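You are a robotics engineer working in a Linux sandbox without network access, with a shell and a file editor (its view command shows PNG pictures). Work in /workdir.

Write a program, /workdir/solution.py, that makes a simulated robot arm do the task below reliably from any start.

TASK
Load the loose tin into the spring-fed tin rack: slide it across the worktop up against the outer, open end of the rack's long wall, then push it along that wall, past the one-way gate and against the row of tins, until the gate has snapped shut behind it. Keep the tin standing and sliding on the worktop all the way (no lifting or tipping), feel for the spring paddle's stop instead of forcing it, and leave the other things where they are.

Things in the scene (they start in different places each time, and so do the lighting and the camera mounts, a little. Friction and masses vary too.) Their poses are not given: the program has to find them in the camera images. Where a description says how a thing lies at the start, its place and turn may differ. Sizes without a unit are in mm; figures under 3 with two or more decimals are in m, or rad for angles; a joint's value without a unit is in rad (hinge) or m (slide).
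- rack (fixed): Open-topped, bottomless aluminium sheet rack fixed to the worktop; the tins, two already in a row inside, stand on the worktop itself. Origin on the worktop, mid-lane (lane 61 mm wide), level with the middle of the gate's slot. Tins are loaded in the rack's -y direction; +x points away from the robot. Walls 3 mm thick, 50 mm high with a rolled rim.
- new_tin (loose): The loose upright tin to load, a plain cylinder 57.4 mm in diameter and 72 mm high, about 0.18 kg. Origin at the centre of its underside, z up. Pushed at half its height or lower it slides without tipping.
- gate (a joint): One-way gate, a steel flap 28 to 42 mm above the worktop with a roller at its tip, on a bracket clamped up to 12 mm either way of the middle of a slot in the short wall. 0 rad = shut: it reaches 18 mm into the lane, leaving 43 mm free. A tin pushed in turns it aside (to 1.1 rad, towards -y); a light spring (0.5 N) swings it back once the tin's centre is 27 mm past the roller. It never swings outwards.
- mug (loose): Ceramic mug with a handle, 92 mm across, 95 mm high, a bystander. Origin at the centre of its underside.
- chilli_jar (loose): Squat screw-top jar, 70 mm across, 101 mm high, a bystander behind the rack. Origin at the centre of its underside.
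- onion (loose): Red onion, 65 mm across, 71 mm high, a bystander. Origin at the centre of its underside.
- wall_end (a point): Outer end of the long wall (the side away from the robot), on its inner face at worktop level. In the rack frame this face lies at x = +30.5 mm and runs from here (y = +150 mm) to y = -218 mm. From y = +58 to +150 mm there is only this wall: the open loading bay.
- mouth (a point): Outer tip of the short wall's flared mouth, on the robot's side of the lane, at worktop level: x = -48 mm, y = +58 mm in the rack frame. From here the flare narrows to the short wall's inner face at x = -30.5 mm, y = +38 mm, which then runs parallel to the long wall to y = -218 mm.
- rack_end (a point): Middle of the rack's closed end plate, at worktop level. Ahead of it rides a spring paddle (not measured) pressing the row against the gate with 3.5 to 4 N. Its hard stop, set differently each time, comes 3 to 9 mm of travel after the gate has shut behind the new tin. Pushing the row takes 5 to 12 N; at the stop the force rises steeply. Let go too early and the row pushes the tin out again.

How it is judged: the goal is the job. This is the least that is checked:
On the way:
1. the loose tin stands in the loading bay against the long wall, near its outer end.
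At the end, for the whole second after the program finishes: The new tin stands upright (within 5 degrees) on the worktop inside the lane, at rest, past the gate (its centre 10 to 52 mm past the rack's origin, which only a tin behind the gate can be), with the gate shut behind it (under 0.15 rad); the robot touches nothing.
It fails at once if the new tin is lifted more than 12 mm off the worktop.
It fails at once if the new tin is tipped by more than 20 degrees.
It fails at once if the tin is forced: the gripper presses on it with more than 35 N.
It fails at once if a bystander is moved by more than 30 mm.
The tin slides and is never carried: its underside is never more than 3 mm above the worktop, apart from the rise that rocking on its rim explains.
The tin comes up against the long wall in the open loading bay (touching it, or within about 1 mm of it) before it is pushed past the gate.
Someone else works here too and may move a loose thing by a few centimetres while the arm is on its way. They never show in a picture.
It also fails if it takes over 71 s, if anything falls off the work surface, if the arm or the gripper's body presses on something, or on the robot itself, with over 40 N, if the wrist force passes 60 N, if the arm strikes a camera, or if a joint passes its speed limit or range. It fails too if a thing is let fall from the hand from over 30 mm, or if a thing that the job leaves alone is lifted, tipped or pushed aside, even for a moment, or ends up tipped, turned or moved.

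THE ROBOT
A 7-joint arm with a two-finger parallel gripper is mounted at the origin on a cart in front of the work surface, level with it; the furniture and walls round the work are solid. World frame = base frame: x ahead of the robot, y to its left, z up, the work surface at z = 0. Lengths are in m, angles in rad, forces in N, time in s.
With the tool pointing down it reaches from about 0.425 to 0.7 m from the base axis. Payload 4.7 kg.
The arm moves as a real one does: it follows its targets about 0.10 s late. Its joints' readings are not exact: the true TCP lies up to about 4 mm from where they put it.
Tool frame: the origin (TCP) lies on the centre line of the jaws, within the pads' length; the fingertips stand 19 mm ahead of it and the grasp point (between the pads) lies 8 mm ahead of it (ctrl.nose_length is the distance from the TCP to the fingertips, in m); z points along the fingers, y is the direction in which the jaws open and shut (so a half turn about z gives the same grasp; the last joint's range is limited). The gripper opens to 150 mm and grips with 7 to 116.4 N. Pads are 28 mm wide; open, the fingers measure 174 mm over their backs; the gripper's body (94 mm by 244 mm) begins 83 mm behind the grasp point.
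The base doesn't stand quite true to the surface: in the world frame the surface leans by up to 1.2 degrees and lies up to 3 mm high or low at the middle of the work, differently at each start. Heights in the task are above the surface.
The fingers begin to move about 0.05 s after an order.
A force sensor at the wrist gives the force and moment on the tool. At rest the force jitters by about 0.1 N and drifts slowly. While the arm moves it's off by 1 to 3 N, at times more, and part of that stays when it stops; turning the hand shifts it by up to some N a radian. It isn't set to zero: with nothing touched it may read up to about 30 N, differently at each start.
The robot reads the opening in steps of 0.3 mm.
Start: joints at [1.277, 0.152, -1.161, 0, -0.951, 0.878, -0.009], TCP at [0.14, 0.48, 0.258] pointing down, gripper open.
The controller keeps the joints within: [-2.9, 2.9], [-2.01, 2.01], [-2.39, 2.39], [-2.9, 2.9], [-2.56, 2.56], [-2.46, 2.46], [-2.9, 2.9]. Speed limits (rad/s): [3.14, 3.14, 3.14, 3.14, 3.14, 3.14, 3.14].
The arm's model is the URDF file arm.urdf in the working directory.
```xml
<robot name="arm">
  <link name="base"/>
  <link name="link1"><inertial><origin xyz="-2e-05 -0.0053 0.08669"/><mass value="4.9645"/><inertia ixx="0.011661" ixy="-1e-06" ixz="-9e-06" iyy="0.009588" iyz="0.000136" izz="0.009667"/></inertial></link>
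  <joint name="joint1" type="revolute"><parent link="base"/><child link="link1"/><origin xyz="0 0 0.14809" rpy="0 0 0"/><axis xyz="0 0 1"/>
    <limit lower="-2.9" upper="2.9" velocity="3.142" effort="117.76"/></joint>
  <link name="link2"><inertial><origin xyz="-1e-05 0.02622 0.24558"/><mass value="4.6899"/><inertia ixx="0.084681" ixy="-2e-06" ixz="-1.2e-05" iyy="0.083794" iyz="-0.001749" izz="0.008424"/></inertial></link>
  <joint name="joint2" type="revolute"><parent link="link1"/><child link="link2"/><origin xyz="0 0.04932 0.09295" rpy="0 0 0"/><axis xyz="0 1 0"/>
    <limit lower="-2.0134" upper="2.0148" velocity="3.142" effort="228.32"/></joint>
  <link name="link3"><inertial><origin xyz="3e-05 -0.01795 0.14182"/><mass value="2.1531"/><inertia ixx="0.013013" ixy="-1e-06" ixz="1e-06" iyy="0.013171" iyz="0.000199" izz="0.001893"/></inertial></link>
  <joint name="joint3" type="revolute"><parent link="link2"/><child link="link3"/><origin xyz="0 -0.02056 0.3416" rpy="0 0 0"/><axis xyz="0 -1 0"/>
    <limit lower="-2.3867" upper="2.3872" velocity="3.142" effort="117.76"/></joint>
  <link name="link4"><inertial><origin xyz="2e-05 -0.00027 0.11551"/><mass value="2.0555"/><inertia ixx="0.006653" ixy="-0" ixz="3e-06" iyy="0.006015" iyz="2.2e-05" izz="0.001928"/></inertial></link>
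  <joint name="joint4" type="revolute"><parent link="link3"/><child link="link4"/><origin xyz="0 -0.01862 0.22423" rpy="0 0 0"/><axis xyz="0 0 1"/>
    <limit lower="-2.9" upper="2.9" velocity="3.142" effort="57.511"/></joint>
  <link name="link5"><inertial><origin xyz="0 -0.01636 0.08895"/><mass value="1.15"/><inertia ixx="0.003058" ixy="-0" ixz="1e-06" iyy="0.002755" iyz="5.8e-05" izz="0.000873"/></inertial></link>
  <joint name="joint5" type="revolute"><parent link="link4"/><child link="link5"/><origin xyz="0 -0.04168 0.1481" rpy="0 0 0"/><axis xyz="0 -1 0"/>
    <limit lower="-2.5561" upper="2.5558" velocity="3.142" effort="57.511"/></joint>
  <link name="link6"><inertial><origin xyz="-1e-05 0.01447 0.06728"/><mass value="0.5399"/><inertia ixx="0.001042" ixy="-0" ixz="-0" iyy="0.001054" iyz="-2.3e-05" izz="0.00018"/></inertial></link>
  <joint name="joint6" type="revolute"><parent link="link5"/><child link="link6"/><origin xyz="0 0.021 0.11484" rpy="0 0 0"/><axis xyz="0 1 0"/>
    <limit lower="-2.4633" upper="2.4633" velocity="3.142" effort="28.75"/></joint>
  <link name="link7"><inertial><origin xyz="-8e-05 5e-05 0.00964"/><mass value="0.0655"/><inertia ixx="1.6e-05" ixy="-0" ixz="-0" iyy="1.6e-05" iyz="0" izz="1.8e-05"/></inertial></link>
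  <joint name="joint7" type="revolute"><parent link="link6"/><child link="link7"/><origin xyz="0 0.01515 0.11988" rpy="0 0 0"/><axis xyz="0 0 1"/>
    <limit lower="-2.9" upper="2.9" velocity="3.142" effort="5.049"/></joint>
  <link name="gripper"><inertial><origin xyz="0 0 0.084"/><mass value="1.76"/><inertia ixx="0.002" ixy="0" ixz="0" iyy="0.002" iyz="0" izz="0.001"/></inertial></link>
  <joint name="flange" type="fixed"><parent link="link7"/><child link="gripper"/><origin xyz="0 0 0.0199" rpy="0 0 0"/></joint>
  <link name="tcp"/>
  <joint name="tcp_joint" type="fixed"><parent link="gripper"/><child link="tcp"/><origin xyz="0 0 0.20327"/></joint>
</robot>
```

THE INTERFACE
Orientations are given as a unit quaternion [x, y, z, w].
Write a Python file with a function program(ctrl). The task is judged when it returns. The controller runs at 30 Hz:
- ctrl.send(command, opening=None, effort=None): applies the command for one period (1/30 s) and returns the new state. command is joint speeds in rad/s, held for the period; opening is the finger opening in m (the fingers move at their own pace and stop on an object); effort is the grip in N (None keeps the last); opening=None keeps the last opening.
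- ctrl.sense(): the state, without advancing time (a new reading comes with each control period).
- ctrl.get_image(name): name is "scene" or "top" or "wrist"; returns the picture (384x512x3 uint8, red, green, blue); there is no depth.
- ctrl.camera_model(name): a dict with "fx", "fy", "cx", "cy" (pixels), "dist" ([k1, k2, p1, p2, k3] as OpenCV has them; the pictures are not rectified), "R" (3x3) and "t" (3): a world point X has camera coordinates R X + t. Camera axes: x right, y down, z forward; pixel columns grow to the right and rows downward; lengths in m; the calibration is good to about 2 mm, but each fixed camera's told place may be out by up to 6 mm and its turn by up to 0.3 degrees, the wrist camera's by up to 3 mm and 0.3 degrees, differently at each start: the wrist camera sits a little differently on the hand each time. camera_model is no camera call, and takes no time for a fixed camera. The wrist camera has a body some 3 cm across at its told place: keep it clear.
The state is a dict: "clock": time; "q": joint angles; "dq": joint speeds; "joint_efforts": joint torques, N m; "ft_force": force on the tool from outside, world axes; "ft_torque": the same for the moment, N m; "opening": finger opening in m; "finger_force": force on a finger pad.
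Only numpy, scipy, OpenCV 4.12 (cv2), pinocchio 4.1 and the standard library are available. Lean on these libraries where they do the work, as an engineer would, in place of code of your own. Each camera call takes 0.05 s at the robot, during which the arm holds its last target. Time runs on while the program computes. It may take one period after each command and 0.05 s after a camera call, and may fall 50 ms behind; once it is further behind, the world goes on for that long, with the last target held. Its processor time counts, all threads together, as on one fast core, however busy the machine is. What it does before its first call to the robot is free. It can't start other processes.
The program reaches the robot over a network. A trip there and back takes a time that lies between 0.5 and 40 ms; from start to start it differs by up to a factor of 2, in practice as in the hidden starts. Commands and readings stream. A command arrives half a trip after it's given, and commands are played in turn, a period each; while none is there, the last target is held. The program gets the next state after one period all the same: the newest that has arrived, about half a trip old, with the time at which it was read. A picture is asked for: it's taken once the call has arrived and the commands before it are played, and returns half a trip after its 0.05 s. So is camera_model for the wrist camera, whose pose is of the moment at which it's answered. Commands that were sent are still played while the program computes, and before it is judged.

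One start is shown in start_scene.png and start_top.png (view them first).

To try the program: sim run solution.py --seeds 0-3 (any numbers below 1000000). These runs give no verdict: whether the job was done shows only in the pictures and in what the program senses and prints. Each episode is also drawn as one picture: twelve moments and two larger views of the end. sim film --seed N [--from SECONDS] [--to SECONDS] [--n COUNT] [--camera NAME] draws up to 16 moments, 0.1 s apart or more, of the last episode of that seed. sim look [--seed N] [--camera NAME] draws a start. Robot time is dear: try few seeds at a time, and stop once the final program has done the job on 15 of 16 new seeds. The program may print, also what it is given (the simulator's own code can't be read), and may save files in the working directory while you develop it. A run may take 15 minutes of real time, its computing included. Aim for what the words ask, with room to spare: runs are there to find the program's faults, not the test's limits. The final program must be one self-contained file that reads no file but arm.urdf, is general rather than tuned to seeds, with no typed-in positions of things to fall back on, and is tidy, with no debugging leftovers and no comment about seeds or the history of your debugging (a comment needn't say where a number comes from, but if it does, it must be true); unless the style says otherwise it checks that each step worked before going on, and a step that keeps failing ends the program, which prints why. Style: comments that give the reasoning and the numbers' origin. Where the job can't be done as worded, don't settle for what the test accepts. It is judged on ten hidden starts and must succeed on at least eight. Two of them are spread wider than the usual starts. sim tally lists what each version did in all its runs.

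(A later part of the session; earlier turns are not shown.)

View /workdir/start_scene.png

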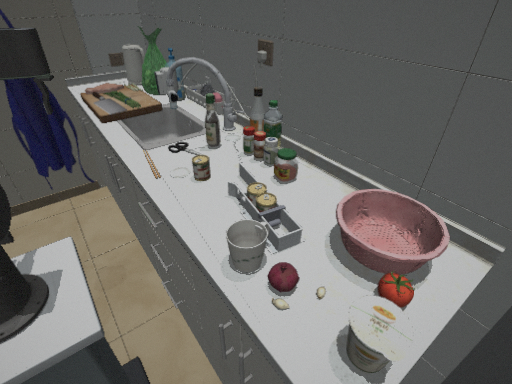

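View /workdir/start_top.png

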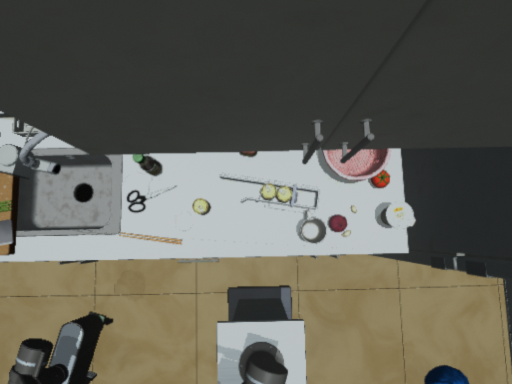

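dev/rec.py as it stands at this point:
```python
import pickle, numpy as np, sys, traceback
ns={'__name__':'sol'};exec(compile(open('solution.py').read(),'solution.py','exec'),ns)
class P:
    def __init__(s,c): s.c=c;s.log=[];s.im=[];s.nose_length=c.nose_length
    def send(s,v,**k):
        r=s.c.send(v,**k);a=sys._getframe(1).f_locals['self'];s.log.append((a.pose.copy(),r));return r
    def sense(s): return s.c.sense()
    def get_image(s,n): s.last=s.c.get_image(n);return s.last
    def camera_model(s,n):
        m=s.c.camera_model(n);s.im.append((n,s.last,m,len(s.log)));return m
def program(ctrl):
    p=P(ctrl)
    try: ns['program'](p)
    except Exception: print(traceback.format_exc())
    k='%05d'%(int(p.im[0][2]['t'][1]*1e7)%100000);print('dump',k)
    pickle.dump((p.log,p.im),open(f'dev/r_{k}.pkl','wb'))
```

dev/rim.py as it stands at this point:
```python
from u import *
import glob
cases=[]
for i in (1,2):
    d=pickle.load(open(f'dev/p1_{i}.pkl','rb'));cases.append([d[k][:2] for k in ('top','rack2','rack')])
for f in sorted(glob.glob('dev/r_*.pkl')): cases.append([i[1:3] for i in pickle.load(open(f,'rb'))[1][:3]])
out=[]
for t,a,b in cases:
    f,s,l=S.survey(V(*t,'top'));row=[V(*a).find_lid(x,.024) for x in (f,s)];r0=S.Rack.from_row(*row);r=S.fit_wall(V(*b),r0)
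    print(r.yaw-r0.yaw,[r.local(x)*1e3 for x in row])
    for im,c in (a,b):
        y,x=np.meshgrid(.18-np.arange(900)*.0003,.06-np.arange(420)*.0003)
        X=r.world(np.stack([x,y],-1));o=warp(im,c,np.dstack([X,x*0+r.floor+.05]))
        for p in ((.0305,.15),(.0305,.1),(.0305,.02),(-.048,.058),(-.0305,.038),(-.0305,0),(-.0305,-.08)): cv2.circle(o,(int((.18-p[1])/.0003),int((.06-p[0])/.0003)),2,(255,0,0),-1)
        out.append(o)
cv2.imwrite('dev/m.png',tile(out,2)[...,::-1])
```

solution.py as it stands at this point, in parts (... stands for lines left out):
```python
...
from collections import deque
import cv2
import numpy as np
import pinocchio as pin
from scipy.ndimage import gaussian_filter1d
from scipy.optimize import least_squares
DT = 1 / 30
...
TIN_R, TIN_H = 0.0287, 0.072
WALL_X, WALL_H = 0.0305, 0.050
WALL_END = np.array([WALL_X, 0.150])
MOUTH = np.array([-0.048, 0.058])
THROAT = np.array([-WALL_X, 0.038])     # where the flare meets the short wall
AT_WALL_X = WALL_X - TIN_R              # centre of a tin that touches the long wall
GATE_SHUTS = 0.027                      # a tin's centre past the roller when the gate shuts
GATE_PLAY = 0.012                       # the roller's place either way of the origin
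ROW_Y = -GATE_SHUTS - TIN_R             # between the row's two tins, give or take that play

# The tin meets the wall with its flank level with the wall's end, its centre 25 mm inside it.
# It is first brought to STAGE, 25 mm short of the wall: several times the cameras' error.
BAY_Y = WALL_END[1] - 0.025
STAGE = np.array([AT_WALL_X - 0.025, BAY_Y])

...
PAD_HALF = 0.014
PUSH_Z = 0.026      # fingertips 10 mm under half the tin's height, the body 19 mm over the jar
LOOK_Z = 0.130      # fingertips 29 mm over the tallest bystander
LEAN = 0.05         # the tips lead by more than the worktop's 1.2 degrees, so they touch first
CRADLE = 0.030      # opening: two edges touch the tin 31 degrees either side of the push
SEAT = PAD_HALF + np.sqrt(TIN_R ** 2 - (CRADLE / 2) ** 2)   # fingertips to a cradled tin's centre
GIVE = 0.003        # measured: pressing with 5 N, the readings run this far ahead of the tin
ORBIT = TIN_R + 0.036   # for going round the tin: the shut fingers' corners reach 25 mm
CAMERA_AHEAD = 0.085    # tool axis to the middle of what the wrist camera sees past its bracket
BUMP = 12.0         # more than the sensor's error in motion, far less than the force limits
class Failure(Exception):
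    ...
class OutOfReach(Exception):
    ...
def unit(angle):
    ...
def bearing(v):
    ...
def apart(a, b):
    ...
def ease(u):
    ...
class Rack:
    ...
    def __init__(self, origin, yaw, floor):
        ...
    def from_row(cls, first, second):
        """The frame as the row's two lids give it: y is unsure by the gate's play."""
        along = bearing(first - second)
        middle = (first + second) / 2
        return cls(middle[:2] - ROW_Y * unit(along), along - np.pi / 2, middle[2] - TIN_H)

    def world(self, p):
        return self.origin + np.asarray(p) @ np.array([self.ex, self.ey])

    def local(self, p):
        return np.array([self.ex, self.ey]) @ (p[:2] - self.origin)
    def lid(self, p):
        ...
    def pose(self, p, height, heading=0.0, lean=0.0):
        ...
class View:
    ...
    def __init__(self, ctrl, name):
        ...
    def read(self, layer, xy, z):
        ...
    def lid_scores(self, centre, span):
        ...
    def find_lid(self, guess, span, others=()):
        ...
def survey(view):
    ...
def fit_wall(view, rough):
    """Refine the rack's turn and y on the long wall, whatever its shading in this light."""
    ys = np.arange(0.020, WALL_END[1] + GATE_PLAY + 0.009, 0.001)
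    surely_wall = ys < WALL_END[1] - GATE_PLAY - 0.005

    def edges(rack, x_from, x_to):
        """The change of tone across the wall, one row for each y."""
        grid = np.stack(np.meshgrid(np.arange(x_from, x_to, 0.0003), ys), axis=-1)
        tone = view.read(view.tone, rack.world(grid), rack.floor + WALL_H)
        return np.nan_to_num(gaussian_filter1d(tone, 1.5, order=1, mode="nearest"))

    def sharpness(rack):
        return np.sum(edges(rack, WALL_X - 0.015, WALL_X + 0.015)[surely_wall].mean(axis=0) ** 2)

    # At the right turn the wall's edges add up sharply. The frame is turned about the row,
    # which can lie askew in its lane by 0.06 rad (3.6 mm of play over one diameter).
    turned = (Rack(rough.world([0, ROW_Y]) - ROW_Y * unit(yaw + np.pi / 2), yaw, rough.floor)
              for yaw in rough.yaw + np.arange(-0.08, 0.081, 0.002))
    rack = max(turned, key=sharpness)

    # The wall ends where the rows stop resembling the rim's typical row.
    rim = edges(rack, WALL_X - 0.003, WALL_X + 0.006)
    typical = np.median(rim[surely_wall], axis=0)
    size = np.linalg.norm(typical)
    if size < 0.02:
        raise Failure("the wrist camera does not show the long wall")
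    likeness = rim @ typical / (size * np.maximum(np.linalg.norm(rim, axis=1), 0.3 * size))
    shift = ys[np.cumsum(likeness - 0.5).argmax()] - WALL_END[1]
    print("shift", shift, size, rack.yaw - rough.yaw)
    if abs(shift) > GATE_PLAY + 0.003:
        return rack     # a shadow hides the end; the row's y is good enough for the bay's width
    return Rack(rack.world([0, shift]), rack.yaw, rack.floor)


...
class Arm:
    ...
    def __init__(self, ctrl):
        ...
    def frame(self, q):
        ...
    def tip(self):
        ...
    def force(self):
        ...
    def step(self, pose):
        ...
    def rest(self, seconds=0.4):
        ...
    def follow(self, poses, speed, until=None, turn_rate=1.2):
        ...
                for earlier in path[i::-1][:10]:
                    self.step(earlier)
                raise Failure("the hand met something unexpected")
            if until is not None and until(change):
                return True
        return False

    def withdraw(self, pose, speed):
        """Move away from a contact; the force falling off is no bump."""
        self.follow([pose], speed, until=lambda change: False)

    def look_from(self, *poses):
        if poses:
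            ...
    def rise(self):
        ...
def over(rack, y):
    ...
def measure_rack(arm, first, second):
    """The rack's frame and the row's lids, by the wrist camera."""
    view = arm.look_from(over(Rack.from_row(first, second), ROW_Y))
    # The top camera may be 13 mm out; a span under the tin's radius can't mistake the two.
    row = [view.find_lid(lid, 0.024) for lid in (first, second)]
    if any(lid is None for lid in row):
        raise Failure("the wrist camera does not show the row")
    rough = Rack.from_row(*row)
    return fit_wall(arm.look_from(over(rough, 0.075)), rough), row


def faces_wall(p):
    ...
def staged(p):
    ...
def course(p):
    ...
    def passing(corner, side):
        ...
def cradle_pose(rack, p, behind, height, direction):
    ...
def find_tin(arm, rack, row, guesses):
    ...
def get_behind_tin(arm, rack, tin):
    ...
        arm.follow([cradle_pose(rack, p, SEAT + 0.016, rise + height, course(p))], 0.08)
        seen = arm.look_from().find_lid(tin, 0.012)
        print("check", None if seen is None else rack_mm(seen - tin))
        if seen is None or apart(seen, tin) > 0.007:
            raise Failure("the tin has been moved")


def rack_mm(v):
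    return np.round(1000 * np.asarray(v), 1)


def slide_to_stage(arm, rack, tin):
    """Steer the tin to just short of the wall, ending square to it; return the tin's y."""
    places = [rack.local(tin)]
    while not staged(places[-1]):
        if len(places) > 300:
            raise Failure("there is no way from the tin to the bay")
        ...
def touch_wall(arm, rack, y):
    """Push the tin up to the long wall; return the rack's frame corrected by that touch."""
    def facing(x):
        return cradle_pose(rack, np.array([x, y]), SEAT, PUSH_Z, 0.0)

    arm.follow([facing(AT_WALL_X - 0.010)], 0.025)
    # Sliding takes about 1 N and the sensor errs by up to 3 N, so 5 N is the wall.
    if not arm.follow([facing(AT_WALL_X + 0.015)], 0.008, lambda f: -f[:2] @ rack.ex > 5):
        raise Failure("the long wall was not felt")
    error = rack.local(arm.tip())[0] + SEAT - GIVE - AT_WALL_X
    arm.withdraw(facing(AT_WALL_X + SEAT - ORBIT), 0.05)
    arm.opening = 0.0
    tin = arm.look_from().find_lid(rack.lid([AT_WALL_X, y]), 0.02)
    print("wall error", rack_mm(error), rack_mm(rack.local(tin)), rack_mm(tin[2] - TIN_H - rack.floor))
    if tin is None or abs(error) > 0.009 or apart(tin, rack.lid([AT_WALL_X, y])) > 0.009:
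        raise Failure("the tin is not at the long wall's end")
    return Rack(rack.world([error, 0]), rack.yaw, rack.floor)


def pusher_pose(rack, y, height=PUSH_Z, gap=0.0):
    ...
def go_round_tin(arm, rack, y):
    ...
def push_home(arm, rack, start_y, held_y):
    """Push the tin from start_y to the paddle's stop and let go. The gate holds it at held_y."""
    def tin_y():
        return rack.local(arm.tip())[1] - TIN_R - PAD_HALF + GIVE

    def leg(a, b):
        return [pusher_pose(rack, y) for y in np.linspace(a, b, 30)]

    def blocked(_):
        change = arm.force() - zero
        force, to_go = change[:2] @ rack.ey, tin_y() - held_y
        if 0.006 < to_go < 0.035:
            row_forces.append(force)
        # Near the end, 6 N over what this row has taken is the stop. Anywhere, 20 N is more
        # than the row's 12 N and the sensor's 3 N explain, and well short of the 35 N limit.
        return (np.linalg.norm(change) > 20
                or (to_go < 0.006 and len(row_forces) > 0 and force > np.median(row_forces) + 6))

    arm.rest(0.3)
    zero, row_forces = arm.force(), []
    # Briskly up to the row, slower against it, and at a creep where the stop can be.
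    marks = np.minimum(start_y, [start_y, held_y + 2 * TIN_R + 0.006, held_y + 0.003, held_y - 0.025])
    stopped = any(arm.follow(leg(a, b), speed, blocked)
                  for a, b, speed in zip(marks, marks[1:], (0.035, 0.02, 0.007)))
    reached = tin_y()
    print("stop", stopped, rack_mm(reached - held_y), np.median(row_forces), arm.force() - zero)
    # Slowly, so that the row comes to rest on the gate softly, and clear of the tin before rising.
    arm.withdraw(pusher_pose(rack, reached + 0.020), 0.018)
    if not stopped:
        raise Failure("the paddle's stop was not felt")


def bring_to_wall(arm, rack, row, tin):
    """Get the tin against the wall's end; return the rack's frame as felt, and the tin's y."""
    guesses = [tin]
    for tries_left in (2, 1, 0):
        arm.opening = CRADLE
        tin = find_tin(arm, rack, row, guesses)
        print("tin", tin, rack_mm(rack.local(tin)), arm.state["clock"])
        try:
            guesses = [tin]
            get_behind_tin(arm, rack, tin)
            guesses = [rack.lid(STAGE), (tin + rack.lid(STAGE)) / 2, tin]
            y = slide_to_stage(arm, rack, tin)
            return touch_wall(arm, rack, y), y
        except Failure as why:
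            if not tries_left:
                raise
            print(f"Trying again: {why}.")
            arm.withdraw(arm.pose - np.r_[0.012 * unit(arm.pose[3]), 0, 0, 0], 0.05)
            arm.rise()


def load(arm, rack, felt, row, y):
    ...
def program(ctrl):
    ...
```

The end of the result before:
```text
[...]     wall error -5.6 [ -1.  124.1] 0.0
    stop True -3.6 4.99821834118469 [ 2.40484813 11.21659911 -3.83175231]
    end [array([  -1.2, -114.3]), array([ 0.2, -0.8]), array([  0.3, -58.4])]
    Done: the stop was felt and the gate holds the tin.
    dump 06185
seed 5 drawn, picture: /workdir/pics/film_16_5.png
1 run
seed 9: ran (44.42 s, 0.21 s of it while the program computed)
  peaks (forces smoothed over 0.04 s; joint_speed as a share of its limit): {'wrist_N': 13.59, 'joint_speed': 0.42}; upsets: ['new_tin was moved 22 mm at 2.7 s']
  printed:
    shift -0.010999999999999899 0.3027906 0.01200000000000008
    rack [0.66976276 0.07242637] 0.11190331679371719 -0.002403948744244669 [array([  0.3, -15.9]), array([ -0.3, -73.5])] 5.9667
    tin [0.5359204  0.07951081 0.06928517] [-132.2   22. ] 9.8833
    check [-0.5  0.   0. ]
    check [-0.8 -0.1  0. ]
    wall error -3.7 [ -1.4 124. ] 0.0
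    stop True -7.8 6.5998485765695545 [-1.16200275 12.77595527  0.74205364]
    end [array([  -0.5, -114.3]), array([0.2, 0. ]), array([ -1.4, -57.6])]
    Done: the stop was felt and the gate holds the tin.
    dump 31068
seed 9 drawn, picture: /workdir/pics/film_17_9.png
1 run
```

```bash
cd /workdir; python3 -c "
from dev.u import *
for k,r in (('31068',S.Rack([0.66976276,0.07242637],0.111903,-.0024)),):
    log,ims=pickle.load(open(f'dev/r_{k}.pkl','rb'));g=[]
    for n,im,c,i in ims[1:]:
        p,s=log[i-1]
        if p[3]-r.yaw>-1.2: continue
        tip=fk(s['q']).act(np.array([0,0,.019]));l=V(im,c).find_lid(np.r_[tip[:2]+.0427*S.unit(p[3]),r.floor+.072],.008)
        print(s['clock'],(r.local(tip)*1e3).round(1),round(tip[2]*1e3,1),None if l is None else (r.local(l)*1e3).round(1),s['ft_force'].round(1))
"
python3 - <<'E'
import re
s=open('solution.py').read()
def rep(a,b):
    global s
    assert s.count(a)==1,(a,s.count(a)); s=s.replace(a,b)
rep("ROW_Y = -GATE_SHUTS - TIN_R             # between the row's two tins, give or take that play","# Between the row's two tins, give or take that play; the roller wedges them against the long wall.\nROW = np.array([AT_WALL_X, -GATE_SHUTS - TIN_R])")
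i=s.index("        along = bearing(first - second)");j=s.index("    def world")
s=s[:i]+'''        middle = (first + second) / 2
        return cls(middle[:2], bearing(first - second) - np.pi / 2, middle[2] - TIN_H).moved(-ROW)

    def moved(self, p, turn=0.0):
        """The frame with its origin moved to p, and turned about that point."""
        return Rack(self.world(p), self.yaw + turn, self.floor)

'''+s[j:]
rep('''(Rack(rough.world([0, ROW_Y]) - ROW_Y * unit(yaw + np.pi / 2), yaw, rough.floor)
              for yaw in rough.yaw + np.arange(-0.08, 0.081, 0.002))''',"(rough.moved(ROW, turn).moved(-ROW) for turn in np.arange(-0.08, 0.081, 0.002))")
rep("Rack(rack.world([0, shift]), rack.yaw, rack.floor)","rack.moved([0, shift])")
rep("Rack(rack.world([error, 0]), rack.yaw, rack.floor)","rack.moved([error, 0])")
rep("second), ROW_Y))","second), ROW[1]))")
rep("abs(shift) > GATE_PLAY + 0.003","abs(shift) > GATE_PLAY + 0.005")
rep("abs(error) > 0.009","abs(error) > 0.010")
rep("def withdraw(self, pose, speed)","def withdraw(self, poses, speed)");rep("self.follow([pose], speed, until","self.follow(poses, speed, until")
rep("arm.withdraw(facing(AT_WALL_X + SEAT - ORBIT), 0.05)","arm.withdraw([facing(AT_WALL_X + SEAT - ORBIT)], 0.05)")
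rep("arm.withdraw(arm.pose - np.r_[0.012 * unit(arm.pose[3]), 0, 0, 0], 0.05)","arm.withdraw([arm.pose - np.r_[0.012 * unit(arm.pose[3]), 0, 0, 0]], 0.05)")
rep('''    # Slowly, so that the row comes to rest on the gate softly, and clear of the tin before rising.
    arm.withdraw(pusher_pose(rack, reached + 0.020), 0.018)
''','''    # Back off slowly until the row rests on the gate, then as far as the row could follow if the
    # gate had not caught: fingers that rose with the tin pressed on them would lift it.
    arm.withdraw(leg(reached, reached + 0.014), 0.02)
    arm.withdraw(leg(reached + 0.014, max(reached, held_y + 2 * TIN_R) + 0.014), 0.05)
''')
s=re.sub(r'\n *print\("(shift|check|wall error|stop|tin|end|rack)",.*','',s)
rep('''def rack_mm(v):
    return np.round(1000 * np.asarray(v), 1)


''','')
open('solution.py','w').write(s)
E
cat solution.py
python3 -c "
from dev.u import *
import glob
T=[pickle.load(open(f,'rb'))[1] for f in glob.glob('dev/r_*.pkl')]
c=pickle.load(open('dev/p1_0.pkl','rb'))['top'][1]
for v in [V(*t[0][1:3],'top') for t in T]+[V(cv2.imread(f'pics/look_{i}.png')[...,::-1],c,'top') for i in (6,12,16)]:
    p,s=v.lid_scores(np.array([.55,0,.072]),.45);s[(p[:,0]<.37)|(np.linalg.norm(p,axis=1)>.78)]=0;o=[]
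    for j in range(4): k=s.argmax();o.append(np.r_[p[k],s[k]].round(2));s[np.linalg.norm(p-p[k],axis=1)<.049]=0
    print(*o)
ls=S.least_squares;L=[]
def f(*a,**k):
    r=ls(*a,**k);L.append(round(float(np.mean(abs(r.fun)<.001)),2));return r
S.least_squares=f
for t in T:
    L.clear();a,b,l=S.survey(V(*t[0][1:3],'top'));row=[V(*t[1][1:3]).find_lid(x,.024) for x in (a,b)];r=S.fit_wall(V(*t[2][1:3]),S.Rack.from_row(*row));v=V(*t[-1][1:3]);ll=[]
    for i in range(3): ll.append(v.find_lid((row[0]+row[1])/2,.13,ll))
    print(L[1::2],(row[0]-a)*1e3,r.local(row[0])*1e3,v.lid_scores(row[1],.01)[1].max())
"
```

```text
26.65 [-11.3 175.6] 23.4 [ -0.7 124.2] [-4.5 -2.3 -5.3]
27.2167 [ -8.4 157.4] 23.4 [ -1.3 115.4] [-5.  -1.5 -5.4]
27.7833 [ -9.7 139.8] 23.5 [-0.9 97.3] [-4.9 -1.8 -5.8]
28.35 [ -9.3 121.2] 23.6 [-0.7 79. ] [-4.5 -1.7 -5.2]
28.925 [ -7.  103.9] 23.6 [-0.9 61.4] [-5.8 -3.  -5.3]
29.4917 [-2.  89.4] 23.5 [-0.5 48.1] [-4.8 -2.1 -4.7]
30.0583 [-0.7 87.2] 23.5 [-0.4 45.1] [-4.8 -1.  -5. ]
30.625 [ 4.8 78.4] 23.6 [-0.9 37.4] [-3.8  3.  -6.3]
31.1917 [ 5.6 68.6] 23.6 [-2.  28.3] [-4.9  3.9 -5.3]
31.7583 [ 7.1 58.9] 23.6 [-1.3 18.7] [-4.8  4.7 -5.7]
32.325 [ 9.1 49.1] 23.7 [-0.5  9.5] [-4.6  4.4 -5.7]
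32.8917 [ 9.1 39.2] 23.7 [-0.5 -0.7] [-3.9  4.2 -5.1]
33.4583 [ 9.1 31.8] 23.7 [-0.5 -6.8] [-4.6  4.1 -5.3]
34.0333 [ 9.1 29.8] 23.7 [-0.5 -9.2] [-4.6  4.4 -5.2]
34.6 [ 9.1 26.2] 23.8 [ -0.5 -12.8] [-4.2  4.  -5.2]
35.1667 [ 9.2 22.6] 23.8 [ -0.5 -16.4] [-4.5  4.2 -4.7]
35.7333 [ 9.1 19.1] 23.8 [ -0.5 -19.9] [-4.6  4.  -4.8]
36.3 [ 9.2 16.3] 23.8 [ -0.4 -22.2] [-4.5  5.6 -4.6]
36.8667 [ 9.2 16. ] 23.9 [ -0.4 -22.3] [-5.3 10.6 -4.2]
"""Load the loose tin into the spring-fed rack by pushing it; the tin is never gripped.

1. The top camera finds the three gold lids: two touching (the row) and the loose one.
2. The wrist camera measures the row, the rack's rim and then the loose tin from close by.
3. The half-open fingers form a cradle that steers the tin into the bay, until the wall is felt.
4. The shut fingers push it along the wall, beside the gate, until the paddle's stop is felt.
5. The hand withdraws and the wrist camera checks that the gate holds the tin.

Lengths are in m, angles in rad, forces in N.
"""
from collections import deque

import cv2
import numpy as np
import pinocchio as pin
from scipy.ndimage import gaussian_filter1d
from scipy.optimize import least_squares

DT = 1 / 30

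# Tin and rack, from the task's description. Points are (x, y) in the rack's frame.
TIN_R, TIN_H = 0.0287, 0.072
WALL_X, WALL_H = 0.0305, 0.050
WALL_END = np.array([WALL_X, 0.150])
MOUTH = np.array([-0.048, 0.058])
THROAT = np.array([-WALL_X, 0.038])     # where the flare meets the short wall
AT_WALL_X = WALL_X - TIN_R              # centre of a tin that touches the long wall
GATE_SHUTS = 0.027                      # a tin's centre past the roller when the gate shuts
GATE_PLAY = 0.012                       # the roller's place either way of the origin
# Between the row's two tins, give or take that play; the roller wedges them against the long wall.
ROW = np.array([AT_WALL_X, -GATE_SHUTS - TIN_R])

# The tin meets the wall with its flank level with the wall's end, its centre 25 mm inside it.
# It is first brought to STAGE, 25 mm short of the wall: several times the cameras' error.
BAY_Y = WALL_END[1] - 0.025
STAGE = np.array([AT_WALL_X - 0.025, BAY_Y])

# The hand pushes with the fingers' straight sides; their backs bulge and would meet the tin's top.
PAD_HALF = 0.014
PUSH_Z = 0.026      # fingertips 10 mm under half the tin's height, the body 19 mm over the jar
LOOK_Z = 0.130      # fingertips 29 mm over the tallest bystander
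LEAN = 0.05         # the tips lead by more than the worktop's 1.2 degrees, so they touch first
CRADLE = 0.030      # opening: two edges touch the tin 31 degrees either side of the push
SEAT = PAD_HALF + np.sqrt(TIN_R ** 2 - (CRADLE / 2) ** 2)   # fingertips to a cradled tin's centre
GIVE = 0.003        # measured: pressing with 5 N, the readings run this far ahead of the tin
ORBIT = TIN_R + 0.036   # for going round the tin: the shut fingers' corners reach 25 mm
CAMERA_AHEAD = 0.085    # tool axis to the middle of what the wrist camera sees past its bracket
BUMP = 12.0         # more than the sensor's error in motion, far less than the force limits


class Failure(Exception):
    """A step did not work."""


class OutOfReach(Exception):
    """A pose the arm can't take; trying again would not help."""


def unit(angle):
    return np.array([np.cos(angle), np.sin(angle)])


def bearing(v):
    return np.arctan2(v[1], v[0])


def apart(a, b):
    """Distance along the worktop."""
    return np.linalg.norm(a[:2] - b[:2])


def ease(u):
    """Minimum-jerk blend from 0 to 1."""
    u = np.clip(u, 0, 1)
    return u ** 3 * (10 - 15 * u + 6 * u * u)


class Rack:
    """The rack's frame: origin (x, y), turn, and the worktop's height there."""

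    def __init__(self, origin, yaw, floor):
        self.origin, self.yaw, self.floor = np.array(origin), yaw, floor
        self.ex, self.ey = unit(yaw), unit(yaw + np.pi / 2)

    @classmethod
    def from_row(cls, first, second):
        """The frame as the row's two lids give it: y is unsure by the gate's play."""
        middle = (first + second) / 2
        return cls(middle[:2], bearing(first - second) - np.pi / 2, middle[2] - TIN_H).moved(-ROW)

    def moved(self, p, turn=0.0):
        """The frame with its origin moved to p, and turned about that point."""
        return Rack(self.world(p), self.yaw + turn, self.floor)

    def world(self, p):
        return self.origin + np.asarray(p) @ np.array([self.ex, self.ey])

    def local(self, p):
        return np.array([self.ex, self.ey]) @ (p[:2] - self.origin)

    def lid(self, p):
        """World centre of the lid of a tin standing at p."""
        return np.r_[self.world(p), self.floor + TIN_H]

    def pose(self, p, height, heading=0.0, lean=0.0):
        """Hand pose (see Arm) from a place, height and heading in this frame."""
        return np.r_[self.world(p), self.floor + height, self.yaw + heading, lean]


# ---------------------------------------------------------------- seeing

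class View:
    """One picture with its camera, read at world points."""

    def __init__(self, ctrl, name):
        rgb = ctrl.get_image(name).astype(np.float32)
        self.cam = ctrl.camera_model(name)
        self.R, self.t = np.asarray(self.cam["R"]), np.asarray(self.cam["t"])
        self.eye = -self.R.T @ self.t
        # A colour ratio and a logarithm: both keep their contrast inside the arm's shadow.
        # Lids have a ratio near 0.35; the cap keeps stronger yellows from outweighing them,
        # and colours with red and green far apart are faded out.
        r, g, b = cv2.split(rgb)
        low, high = np.minimum(r, g), np.maximum(r, g)
        self.gold = (np.clip((low - b) / (high + 10), 0, 0.35)
                     * np.clip(4 * (low + 10) / (high + 10) - 1.8, 0, 1))
        self.tone = np.log((r + g + b) / 3 + 10)
        if name == "wrist":
            # The hand in its own picture: bracket, half-open fingers, body.
            for layer in (self.gold, self.tone):
                layer[160:, 182:340] = layer[215:, 140:382] = layer[280:] = np.nan

    def read(self, layer, xy, z):
        """The layer's values at a 2-D array of points at height z; NaN where not in sight."""
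        c = self.cam
        p = xy @ self.R[:, :2].T + self.R[:, 2] * z + self.t
        x, y = p[..., 0] / p[..., 2], p[..., 1] / p[..., 2]
        k1, k2, p1, p2, k3 = c["dist"]
        r2 = x * x + y * y
        radial = 1 + r2 * (k1 + r2 * (k2 + r2 * k3))
        u = c["fx"] * (x * radial + 2 * p1 * x * y + p2 * (r2 + 2 * x * x)) + c["cx"]
        v = c["fy"] * (y * radial + 2 * p2 * x * y + p1 * (r2 + 2 * y * y)) + c["cy"]
        return cv2.remap(layer, u.astype(np.float32), v.astype(np.float32), cv2.INTER_LINEAR,
                         borderValue=np.nan)

    def lid_scores(self, centre, span):
        """Points round centre, and how much more golden a lid-sized disc is there than its ring."""
        cell = 0.002
        n = round(span / cell)
        grid = centre[:2] + cell * np.mgrid[-n - 20:n + 21, -n - 20:n + 21].transpose(1, 2, 0)
        gold = self.read(self.gold, grid, centre[2])
        seen, gold = np.isfinite(gold).astype(np.float32), np.nan_to_num(gold)
        r = cell * np.hypot(*np.mgrid[-20:21, -20:21])
        means = []
        for shape in (r < TIN_R - 0.001, (r > TIN_R + 0.002) & (r < TIN_R + 0.011)):
            kernel = shape / shape.sum()
            # Averaged over the part in sight; a mere sliver is not allowed to score in full.
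            share = np.maximum(cv2.filter2D(seen, -1, kernel), 0.2)
            means.append(cv2.filter2D(gold, -1, kernel) / share)
        inner = np.s_[20:-20, 20:-20]
        return grid[inner].reshape(-1, 2), (means[0] - means[1])[inner].ravel()

    def find_lid(self, guess, span, others=()):
        """Centre (x, y, z) of the lid within span of guess and not one of others, or None."""
        points, score = self.lid_scores(guess, span)
        for other in others:
            score[np.linalg.norm(points - other[:2], axis=1) < 1.6 * TIN_R] = 0
        if score.max() < 0.06:      # lids score 0.15 to 0.3
            return None
        centre = points[score.argmax()]
        rays = unit(np.linspace(0, 2 * np.pi, 120, endpoint=False)).T
        for band in (0.006, 0.003):
            # The lid's edge is where the gold falls fastest along each ray.
            radii = TIN_R + np.arange(-band, band, 0.0001)
            gold = self.read(self.gold, centre + rays[:, None] * radii[:, None], guess[2])
            seen = np.isfinite(gold).all(axis=1)
            if seen.mean() < 0.2:
                return None
            fall = gaussian_filter1d(gold[seen], 5, order=1, mode="nearest")
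            edge = centre + rays[seen] * radii[fall.argmin(axis=1), None]
            whole = seen.mean() > 0.7   # a short arc can't give the radius as well
            fit = least_squares(
                lambda c: np.linalg.norm(edge - c[:2], axis=1) - (c[2] if whole else TIN_R),
                np.r_[centre, TIN_R] if whole else centre, loss="cauchy", f_scale=0.0004)
            centre, radius = fit.x[:2], fit.x[2] if whole else TIN_R
        if np.mean(np.abs(fit.fun) < 0.001) < 0.5 or abs(radius / TIN_R - 1) > 0.07:
            return None
        # The lid's apparent size gives its distance, and with that the worktop's height.
        return self.eye + (np.r_[centre, guess[2]] - self.eye) * TIN_R / radius


def survey(view):
    """Rough lids of the row's first and second tin and of the loose tin, from the top camera."""
    points, score = view.lid_scores(np.array([0.55, 0.0, TIN_H]), 0.45)
    # Only the arm's reach (0.425 to 0.7 m) ahead of it is searched, with a margin.
    score[(points[:, 0] < 0.37) | (np.linalg.norm(points, axis=1) > 0.78)] = 0
    lids = []
    for _ in range(3):
        if score.max() < 0.1:
            raise Failure("the top camera does not show three lids")
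        lids.append(np.r_[points[score.argmax()], TIN_H])
        score[np.linalg.norm(points - lids[-1][:2], axis=1) < 1.7 * TIN_R] = 0
    gaps = [np.linalg.norm(lids[i - 1] - lids[i - 2]) for i in range(3)]
    if min(gaps) > 2 * TIN_R + 0.01:
        raise Failure("the top camera shows no row of two tins")
    loose = lids.pop(int(np.argmin(gaps)))
    # The rack's +x points away from the robot, so its open end is on the robot's left.
    second, first = sorted(lids, key=bearing)
    return first, second, loose


def fit_wall(view, rough):
    """Refine the rack's turn and y on the long wall, whatever its shading in this light."""
    ys = np.arange(0.020, WALL_END[1] + GATE_PLAY + 0.009, 0.001)
    surely_wall = ys < WALL_END[1] - GATE_PLAY - 0.005

    def edges(rack, x_from, x_to):
        """The change of tone across the wall, one row for each y."""
        grid = np.stack(np.meshgrid(np.arange(x_from, x_to, 0.0003), ys), axis=-1)
        tone = view.read(view.tone, rack.world(grid), rack.floor + WALL_H)
        return np.nan_to_num(gaussian_filter1d(tone, 1.5, order=1, mode="nearest"))

    def sharpness(rack):
        return np.sum(edges(rack, WALL_X - 0.015, WALL_X + 0.015)[surely_wall].mean(axis=0) ** 2)

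    # At the right turn the wall's edges add up sharply. The frame is turned about the row,
    # which can lie askew in its lane by 0.06 rad (3.6 mm of play over one diameter).
    turned = (rough.moved(ROW, turn).moved(-ROW) for turn in np.arange(-0.08, 0.081, 0.002))
    rack = max(turned, key=sharpness)

    # The wall ends where the rows stop resembling the rim's typical row.
    rim = edges(rack, WALL_X - 0.003, WALL_X + 0.006)
    typical = np.median(rim[surely_wall], axis=0)
    size = np.linalg.norm(typical)
    if size < 0.02:
        raise Failure("the wrist camera does not show the long wall")
    likeness = rim @ typical / (size * np.maximum(np.linalg.norm(rim, axis=1), 0.3 * size))
    shift = ys[np.cumsum(likeness - 0.5).argmax()] - WALL_END[1]
    if abs(shift) > GATE_PLAY + 0.005:
        return rack     # a shadow hides the end; the row's y is good enough for the bay's width
    return rack.moved([0, shift])


# ---------------------------------------------------------------- moving

class Arm:
    """Moves the hand through poses (x, y, z, heading, lean).

    x, y, z is the point between the fingertips, heading the way the camera's side of the hand
    faces, and lean the angle by which the fingers point that way instead of straight down.
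    """

    def __init__(self, ctrl):
        self.model = pin.buildModelFromUrdf("arm.urdf")
        self.data = self.model.createData()
        self.tcp = self.model.getFrameId("tcp")
        self.ctrl = ctrl
        self.state = ctrl.sense()
        self.q = np.array(self.state["q"])      # joints that give the ordered pose
        self.sent = self.q.copy()               # sum of the speeds sent
        self.offsets = []                       # readings minus that sum, at rest
        self.trim = np.zeros(7)
        self.forces = deque([self.state["ft_force"]], maxlen=3)
        self.opening = CRADLE
        self.pose = np.r_[self.tip(), bearing(-self.frame(self.q).rotation[:, 0]), 0.0]

    def frame(self, q):
        pin.framesForwardKinematics(self.model, self.data, np.asarray(q))
        return self.data.oMf[self.tcp].copy()

    def tip(self):
        """The fingertips by the joints' readings."""
        return self.frame(self.state["q"]).act(np.array([0, 0, self.ctrl.nose_length]))

    def force(self):
        """Force over the last 0.1 s. Only its changes mean anything."""
        return np.mean(self.forces, axis=0)

    def step(self, pose):
        """Order the pose, which must be near the last one, for one period."""
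        R = pin.rpy.rpyToMatrix(0, np.pi - pose[4], pose[3])
        p = pose[:3] - self.ctrl.nose_length * R[:, 2]
        for _ in range(2):
            # The seventh equation draws joint 5 towards half the elbow's bend, so that the two
            # straighten together and the arm keeps its full reach.
            now = self.frame(self.q)
            J = pin.computeFrameJacobian(self.model, self.data, self.q, self.tcp,
                                         pin.LOCAL_WORLD_ALIGNED)
            error = np.r_[p - now.translation, pin.log3(R @ now.rotation.T),
                          -0.01 * (self.q[4] - 0.5 * self.q[2])]
            self.q += np.linalg.solve(np.vstack([J, [0, 0, -0.5, 0, 1, 0, 0]]), error)
        if self.offsets:
< truncated lines 312-313 >
... self.trim - self.sent) / DT
        # Ordinary moves need under 1.5 rad/s; more than 2.5 means the arm is fully stretched.
        if np.abs(speed).max() > 2.5 or any(np.abs(self.q) > self.model.upperPositionLimit - 0.03):
            raise OutOfReach("the hand can't reach where it has to go")
        self.sent += speed * DT
        self.pose = np.array(pose)
        self.state = self.ctrl.send(speed, opening=self.opening, effort=30)
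        self.forces.append(self.state["ft_force"])

    def rest(self, seconds=0.4):
        """Let the arm catch up, and learn the steady offset between its targets and readings."""
        for _ in range(round(seconds / DT)):
            self.step(self.pose)
        self.offsets.append(self.state["q"] - self.sent)

    def follow(self, poses, speed, until=None, turn_rate=1.2):
        """Go through the poses at an even pace. True if until(change of force) ended it early.

        Without until, no contact firmer than a sliding tin is expected, and one is a failure.
        """
        poses = np.vstack([self.pose, poses])
        legs = np.diff(poses, axis=0)
        times = np.r_[0, np.cumsum(np.hypot(np.linalg.norm(legs[:, :3], axis=1) / speed,
                                            np.linalg.norm(legs[:, 3:], axis=1) / turn_rate))]
        # Smoothing in time rounds the start, corners and end; fast moves get longer ramps,
        # since the force sensor also feels the hand's acceleration.
        ramp = 0.05 + 0.5 * speed * min(times[-1], 1.0)
        clock = np.arange(-2.5 * ramp, times[-1] + 2.5 * ramp + 2 * DT, DT)
        path = np.column_stack([np.interp(clock, times, column) for column in poses.T])
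        path = gaussian_filter1d(path, ramp / DT, axis=0, mode="nearest", truncate=2.5)
        zero = self.force()
        for i, pose in enumerate(path):
            self.step(pose)
            change = self.force() - zero
            if until is None and np.linalg.norm(change) > BUMP:
                # The target runs ahead of the arm, so it is taken back to release the contact.
                for earlier in path[i::-1][:10]:
                    self.step(earlier)
                raise Failure("the hand met something unexpected")
            if until is not None and until(change):
                return True
        return False

    def withdraw(self, poses, speed):
        """Move away from a contact; the force falling off is no bump."""
        self.follow(poses, speed, until=lambda change: False)

    def look_from(self, *poses):
        if poses:
            self.follow(poses, 0.25)
        self.rest()
        return View(self.ctrl, "wrist")

    def rise(self):
        """Straight up to the height for looking and travelling."""
        self.follow([np.r_[self.pose[:2], max(self.pose[2], LOOK_Z), self.pose[3:]]], 0.15)


# ---------------------------------------------------------------- the job

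def over(rack, y):
    """Hand pose that puts the wrist camera over the lane at y."""
    return rack.pose([-CAMERA_AHEAD, y], LOOK_Z)


def measure_rack(arm, first, second):
    """The rack's frame and the row's lids, by the wrist camera."""
    view = arm.look_from(over(Rack.from_row(first, second), ROW[1]))
    # The top camera may be 13 mm out; a span under the tin's radius can't mistake the two.
    row = [view.find_lid(lid, 0.024) for lid in (first, second)]
    if any(lid is None for lid in row):
        raise Failure("the wrist camera does not show the row")
    rough = Rack.from_row(*row)
    return fit_wall(arm.look_from(over(rough, 0.075)), rough), row


def faces_wall(p):
    """Whether a tin at p, pushed along x, clears the mouth and meets the wall near its end."""
    return MOUTH[1] + TIN_R + 0.010 < p[1] < BAY_Y + 0.005


def staged(p):
    return faces_wall(p) and p[0] > STAGE[0] - 0.002


def course(p):
    """Direction (rack frame) in which a tin at p gets to STAGE without touching the rack."""
    def passing(corner, side):
        reach = np.linalg.norm(corner - p)
        return bearing(corner - p) + side * np.arcsin(min(1, (TIN_R + 0.018) / reach))

    direct = bearing(STAGE - p)
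    if faces_wall(p):
        # Any steeper, and the fingers would trail into the mouth.
        return 0.0 if staged(p) else min(direct, 0.55)
    if p[1] < STAGE[1]:
        # Round the mouth. The cap is as far as the cradle can push from parallel to the lane.
        return min(max(direct, passing(MOUTH, 1)), np.pi / 2 + 0.4)
    return min(direct, passing(WALL_END, -1)) if p[1] > WALL_END[1] else direct


def cradle_pose(rack, p, behind, height, direction):
    """Hand pose that faces a tin at p. The fingers never trail in towards the short wall."""
    heading = min(direction, np.pi / 2)
    return rack.pose(p - behind * unit(heading), height, heading, LEAN)


def find_tin(arm, rack, row, guesses):
    """The loose tin's lid, measured from straight above; it is sought at each guess in turn."""
    for tin in guesses:
        for _ in range(4):
            p = rack.local(tin)
            view = arm.look_from(cradle_pose(rack, p, CAMERA_AHEAD, LOOK_Z, course(p)))
            guess, tin = tin, view.find_lid(tin, 0.10, row)
            if tin is None:
                # From 80 mm higher the camera's field is a third wider.
                tin = arm.look_from(arm.pose + [0, 0, 0.08, 0, 0]).find_lid(guess, 0.14, row)
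            if tin is None:
                break
            if apart(tin, guess) < 0.012:   # then the whole lid was in sight
                return tin
    raise Failure("the wrist camera does not show the loose tin")


def get_behind_tin(arm, rack, tin):
    """Lower the cradle just behind the tin.

    Someone may move the tin, so it is checked again before the fingers pass its lid and after.
    """
    p, rise = rack.local(tin), tin[2] - TIN_H - rack.floor
    for height in (TIN_H + 0.015, PUSH_Z):
        # 16 mm short of the seat: twice the error of camera and arm together.
        arm.follow([cradle_pose(rack, p, SEAT + 0.016, rise + height, course(p))], 0.08)
        seen = arm.look_from().find_lid(tin, 0.012)
        if seen is None or apart(seen, tin) > 0.007:
            raise Failure("the tin has been moved")


def slide_to_stage(arm, rack, tin):
    """Steer the tin to just short of the wall, ending square to it; return the tin's y."""
    places = [rack.local(tin)]
    while not staged(places[-1]):
        if len(places) > 300:
            raise Failure("there is no way from the tin to the bay")
        places.append(places[-1] + 0.002 * unit(course(places[-1])))
    heights = PUSH_Z + np.linspace(tin[2] - TIN_H - rack.floor, 0, len(places))
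    poses = [cradle_pose(rack, p, SEAT, z, course(p)) for p, z in zip(places, heights)]
    # The last turn is made about the tin's centre, so that the tin stays in the cradle.
    arrival = course(places[-2]) if len(places) > 1 else 0.0
    poses[-1:] = [cradle_pose(rack, places[-1], SEAT, PUSH_Z, h) for h in np.linspace(arrival, 0, 10)]
    arm.follow(poses[:3], 0.02)     # meet the tin gently and let it centre itself
    arm.follow(poses[3:], 0.045, turn_rate=0.8)
    return places[-1][1]


def touch_wall(arm, rack, y):
    """Push the tin up to the long wall; return the rack's frame corrected by that touch."""
    def facing(x):
        return cradle_pose(rack, np.array([x, y]), SEAT, PUSH_Z, 0.0)

    arm.follow([facing(AT_WALL_X - 0.010)], 0.025)
    # Sliding takes about 1 N and the sensor errs by up to 3 N, so 5 N is the wall.
    if not arm.follow([facing(AT_WALL_X + 0.015)], 0.008, lambda f: -f[:2] @ rack.ex > 5):
        raise Failure("the long wall was not felt")
    error = rack.local(arm.tip())[0] + SEAT - GIVE - AT_WALL_X
    arm.withdraw([facing(AT_WALL_X + SEAT - ORBIT)], 0.05)
    arm.opening = 0.0
    tin = arm.look_from().find_lid(rack.lid([AT_WALL_X, y]), 0.02)
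    if tin is None or abs(error) > 0.010 or apart(tin, rack.lid([AT_WALL_X, y])) > 0.009:
        raise Failure("the tin is not at the long wall's end")
    return rack.moved([error, 0])


def pusher_pose(rack, y, height=PUSH_Z, gap=0.0):
    """Hand pose with the shut fingers gap behind a tin that stands against the wall at y.

    In the bay the fingers' face is turned 0.18 rad towards the wall, to keep the tin on it.
    In the lane it is nearly square, and the fingers (24 mm) run in the middle part of the
    43 mm that the shut gate leaves free while still covering the tin's centre.
    """
    lane = ease((0.085 - y) / 0.060)
    turn = 0.18 + lane * (0.06 - 0.18)
    push = unit(turn - np.pi / 2)
    p = [AT_WALL_X + 0.006 * lane, y] - (TIN_R + PAD_HALF + gap) * push
    # The camera's side trails: turning that way swings the body's outer end towards the robot
    # rather than out over the back of the worktop.
    return rack.pose(p, height, turn + np.pi / 2, -LEAN)


def go_round_tin(arm, rack, y):
    """Take the shut fingers from facing the wall to 12 mm off the tin's outer side."""
    tin = np.array([AT_WALL_X, y])
    end = pusher_pose(rack, y, gap=0.012)
    poses, u = np.linspace(arm.pose, end, 12), np.linspace(0, 1, 12)
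    last = rack.local(end) - tin
    # The circle only tightens late, once the fingers' corners have turned past the tin.
    radii = ORBIT + u ** 4 * (np.linalg.norm(last) - ORBIT)
    poses[:, :2] = rack.world(tin + (radii * unit(np.pi + u * (bearing(last) - np.pi))).T)
    arm.follow(poses, 0.08)


def push_home(arm, rack, start_y, held_y):
    """Push the tin from start_y to the paddle's stop and let go. The gate holds it at held_y."""
    def tin_y():
        return rack.local(arm.tip())[1] - TIN_R - PAD_HALF + GIVE

    def leg(a, b):
        return [pusher_pose(rack, y) for y in np.linspace(a, b, 30)]

    def blocked(_):
        change = arm.force() - zero
        force, to_go = change[:2] @ rack.ey, tin_y() - held_y
        if 0.006 < to_go < 0.035:
            row_forces.append(force)
        # Near the end, 6 N over what this row has taken is the stop. Anywhere, 20 N is more
        # than the row's 12 N and the sensor's 3 N explain, and well short of the 35 N limit.
        return (np.linalg.norm(change) > 20
                or (to_go < 0.006 and len(row_forces) > 0 and force > np.median(row_forces) + 6))

    arm.rest(0.3)
    zero, row_forces = arm.force(), []
    # Briskly up to the row, slower against it, and at a creep where the stop can be.
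    marks = np.minimum(start_y, [start_y, held_y + 2 * TIN_R + 0.006, held_y + 0.003, held_y - 0.025])
    stopped = any(arm.follow(leg(a, b), speed, blocked)
                  for a, b, speed in zip(marks, marks[1:], (0.035, 0.02, 0.007)))
    reached = tin_y()
    # Back off slowly until the row rests on the gate, then as far as the row could follow if the
    # gate had not caught: fingers that rose with the tin pressed on them would lift it.
    arm.withdraw(leg(reached, reached + 0.014), 0.02)
    arm.withdraw(leg(reached + 0.014, max(reached, held_y + 2 * TIN_R) + 0.014), 0.05)
    if not stopped:
        raise Failure("the paddle's stop was not felt")


def bring_to_wall(arm, rack, row, tin):
    """Get the tin against the wall's end; return the rack's frame as felt, and the tin's y."""
    guesses = [tin]
    for tries_left in (2, 1, 0):
        arm.opening = CRADLE
        tin = find_tin(arm, rack, row, guesses)
        try:
            guesses = [tin]
            get_behind_tin(arm, rack, tin)
            guesses = [rack.lid(STAGE), (tin + rack.lid(STAGE)) / 2, tin]
            y = slide_to_stage(arm, rack, tin)
            return touch_wall(arm, rack, y), y
        except Failure as why:
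            if not tries_left:
                raise
            print(f"Trying again: {why}.")
            arm.withdraw([arm.pose - np.r_[0.012 * unit(arm.pose[3]), 0, 0, 0]], 0.05)
            arm.rise()


def load(arm, rack, felt, row, y):
    """Push the tin from y along the wall to behind the gate, and see that it stays there."""
    held_y = rack.local(row[0])[1]
    go_round_tin(arm, felt, y)
    for tries_left in (1, 0):
        push_home(arm, felt, y, held_y)
        arm.rise()
        view, lids = arm.look_from(over(rack, held_y - TIN_R)), []
        for _ in range(3):
            lids.append(view.find_lid(rack.lid([0, held_y - TIN_R]), 0.13, lids))
            if lids[-1] is None:
                raise Failure("the wrist camera does not show three tins at the rack")
        # The spring drives the row back until the shut gate holds it. So the gate has shut if
        # the outermost of the three stands where the outermost of the two stood before.
        y = max(rack.local(lid)[1] for lid in lids)
        if y < held_y + 0.004:
            return
        if not tries_left:
            raise Failure("the gate does not hold the tin")
        print("Trying again: the tin is not behind the gate.")
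        arm.follow([pusher_pose(felt, y, LOOK_Z, gap=0.012)], 0.25)
        arm.follow([pusher_pose(felt, y, gap=0.012)], 0.06)


def program(ctrl):
    arm = Arm(ctrl)
    try:
        first, second, tin = survey(View(ctrl, "top"))
        rack, row = measure_rack(arm, first, second)
        felt, y = bring_to_wall(arm, rack, row, tin)
        load(arm, rack, felt, row, y)
        print("Done: the stop was felt and the gate holds the tin.")
    except (Failure, OutOfReach) as why:
        print(f"Gave up: {why}.")
[0.5  0.04 0.2 ] [ 0.65 -0.02  0.2 ] [0.64 0.04 0.18] [0.71 0.03 0.05]
[0.55 0.27 0.26] [ 0.62 -0.06  0.23] [0.63 0.   0.23] [ 0.64 -0.45  0.07]
[0.54 0.08 0.28] [ 0.66 -0.08  0.24] [ 0.65 -0.02  0.23] [0.45 0.3  0.07]
[0.42 0.04 0.27] [0.58 0.02 0.24] [0.59 0.07 0.23] [0.44 0.3  0.07]
[0.51 0.25 0.26] [0.58 0.02 0.25] [0.58 0.07 0.23] [0.75 0.   0.07]
[ 0.61 -0.02  0.24] [0.53 0.16 0.23] [0.62 0.03 0.22] [ 0.37 -0.17  0.06]
[0.56 0.09 0.28] [0.67 0.06 0.22] [ 0.68 -0.    0.22] [ 0.37 -0.31  0.07]
[0.55 0.05 0.25] [ 0.68 -0.08  0.21] [ 0.68 -0.02  0.2 ] [0.45 0.3  0.07]
[0.49 0.19 0.27] [ 0.63 -0.07  0.22] [ 0.64 -0.01  0.21] [0.69 0.36 0.07]
[0.47 0.2  0.26] [ 0.62 -0.11  0.23] [ 0.63 -0.05  0.22] [0.37 0.31 0.07]
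[0.5  0.15 0.24] [ 0.63 -0.03  0.19] [0.64 0.03 0.19] [ 0.38 -0.21  0.06]
[ 0.64 -0.03  0.24] [0.56 0.19 0.21] [0.65 0.03 0.21] [ 0.4  -0.28  0.06]
[1.0, 0.99, 0.87, 0.95, 0.93] [ 5.2471 -2.0246 -2.4286] [  2.1467 -26.8129] 0.1057069
[1.0, 0.97, 1.0, 0.97, 0.99] [ 9.2158  2.3456 -2.4293] [  2.205 -26.774] 0.16483837
[0.99, 0.97, 0.97, 0.96, 0.94] [ 1.9818  2.0629 -1.0416] [  2.1456 -16.9054] 0.16756484
[1.0, 1.0, 1.0, 0.95, 0.94] [ 8.5257  3.9083 -7.1183] [  2.2612 -24.8752] 0.15317492
[0.98, 0.99, 0.96, 0.99, 0.93] [ 2.7889  9.4929 -3.375 ] [  2.0884 -25.8569] 0.13963312
[1.0, 0.98, 0.96, 0.98, 0.95] [-3.9709  2.5655 -3.098 ] [  2.0881 -18.8943] 0.15952733
[0.98, 0.98, 0.96, 0.98, 0.97] [-2.1177  0.6593 -2.8102] [  2.1456 -14.9051] 0.16375178
[0.98, 0.96, 0.97, 1.0, 0.92] [ 3.308   5.8458 -1.6002] [  2.1446 -32.9878] 0.1530309
[0.93, 0.97, 0.97, 0.96, 0.85] [ 7.3559  1.6459 -4.7919] [  2.1441 -27.0269] 0.11228185
```

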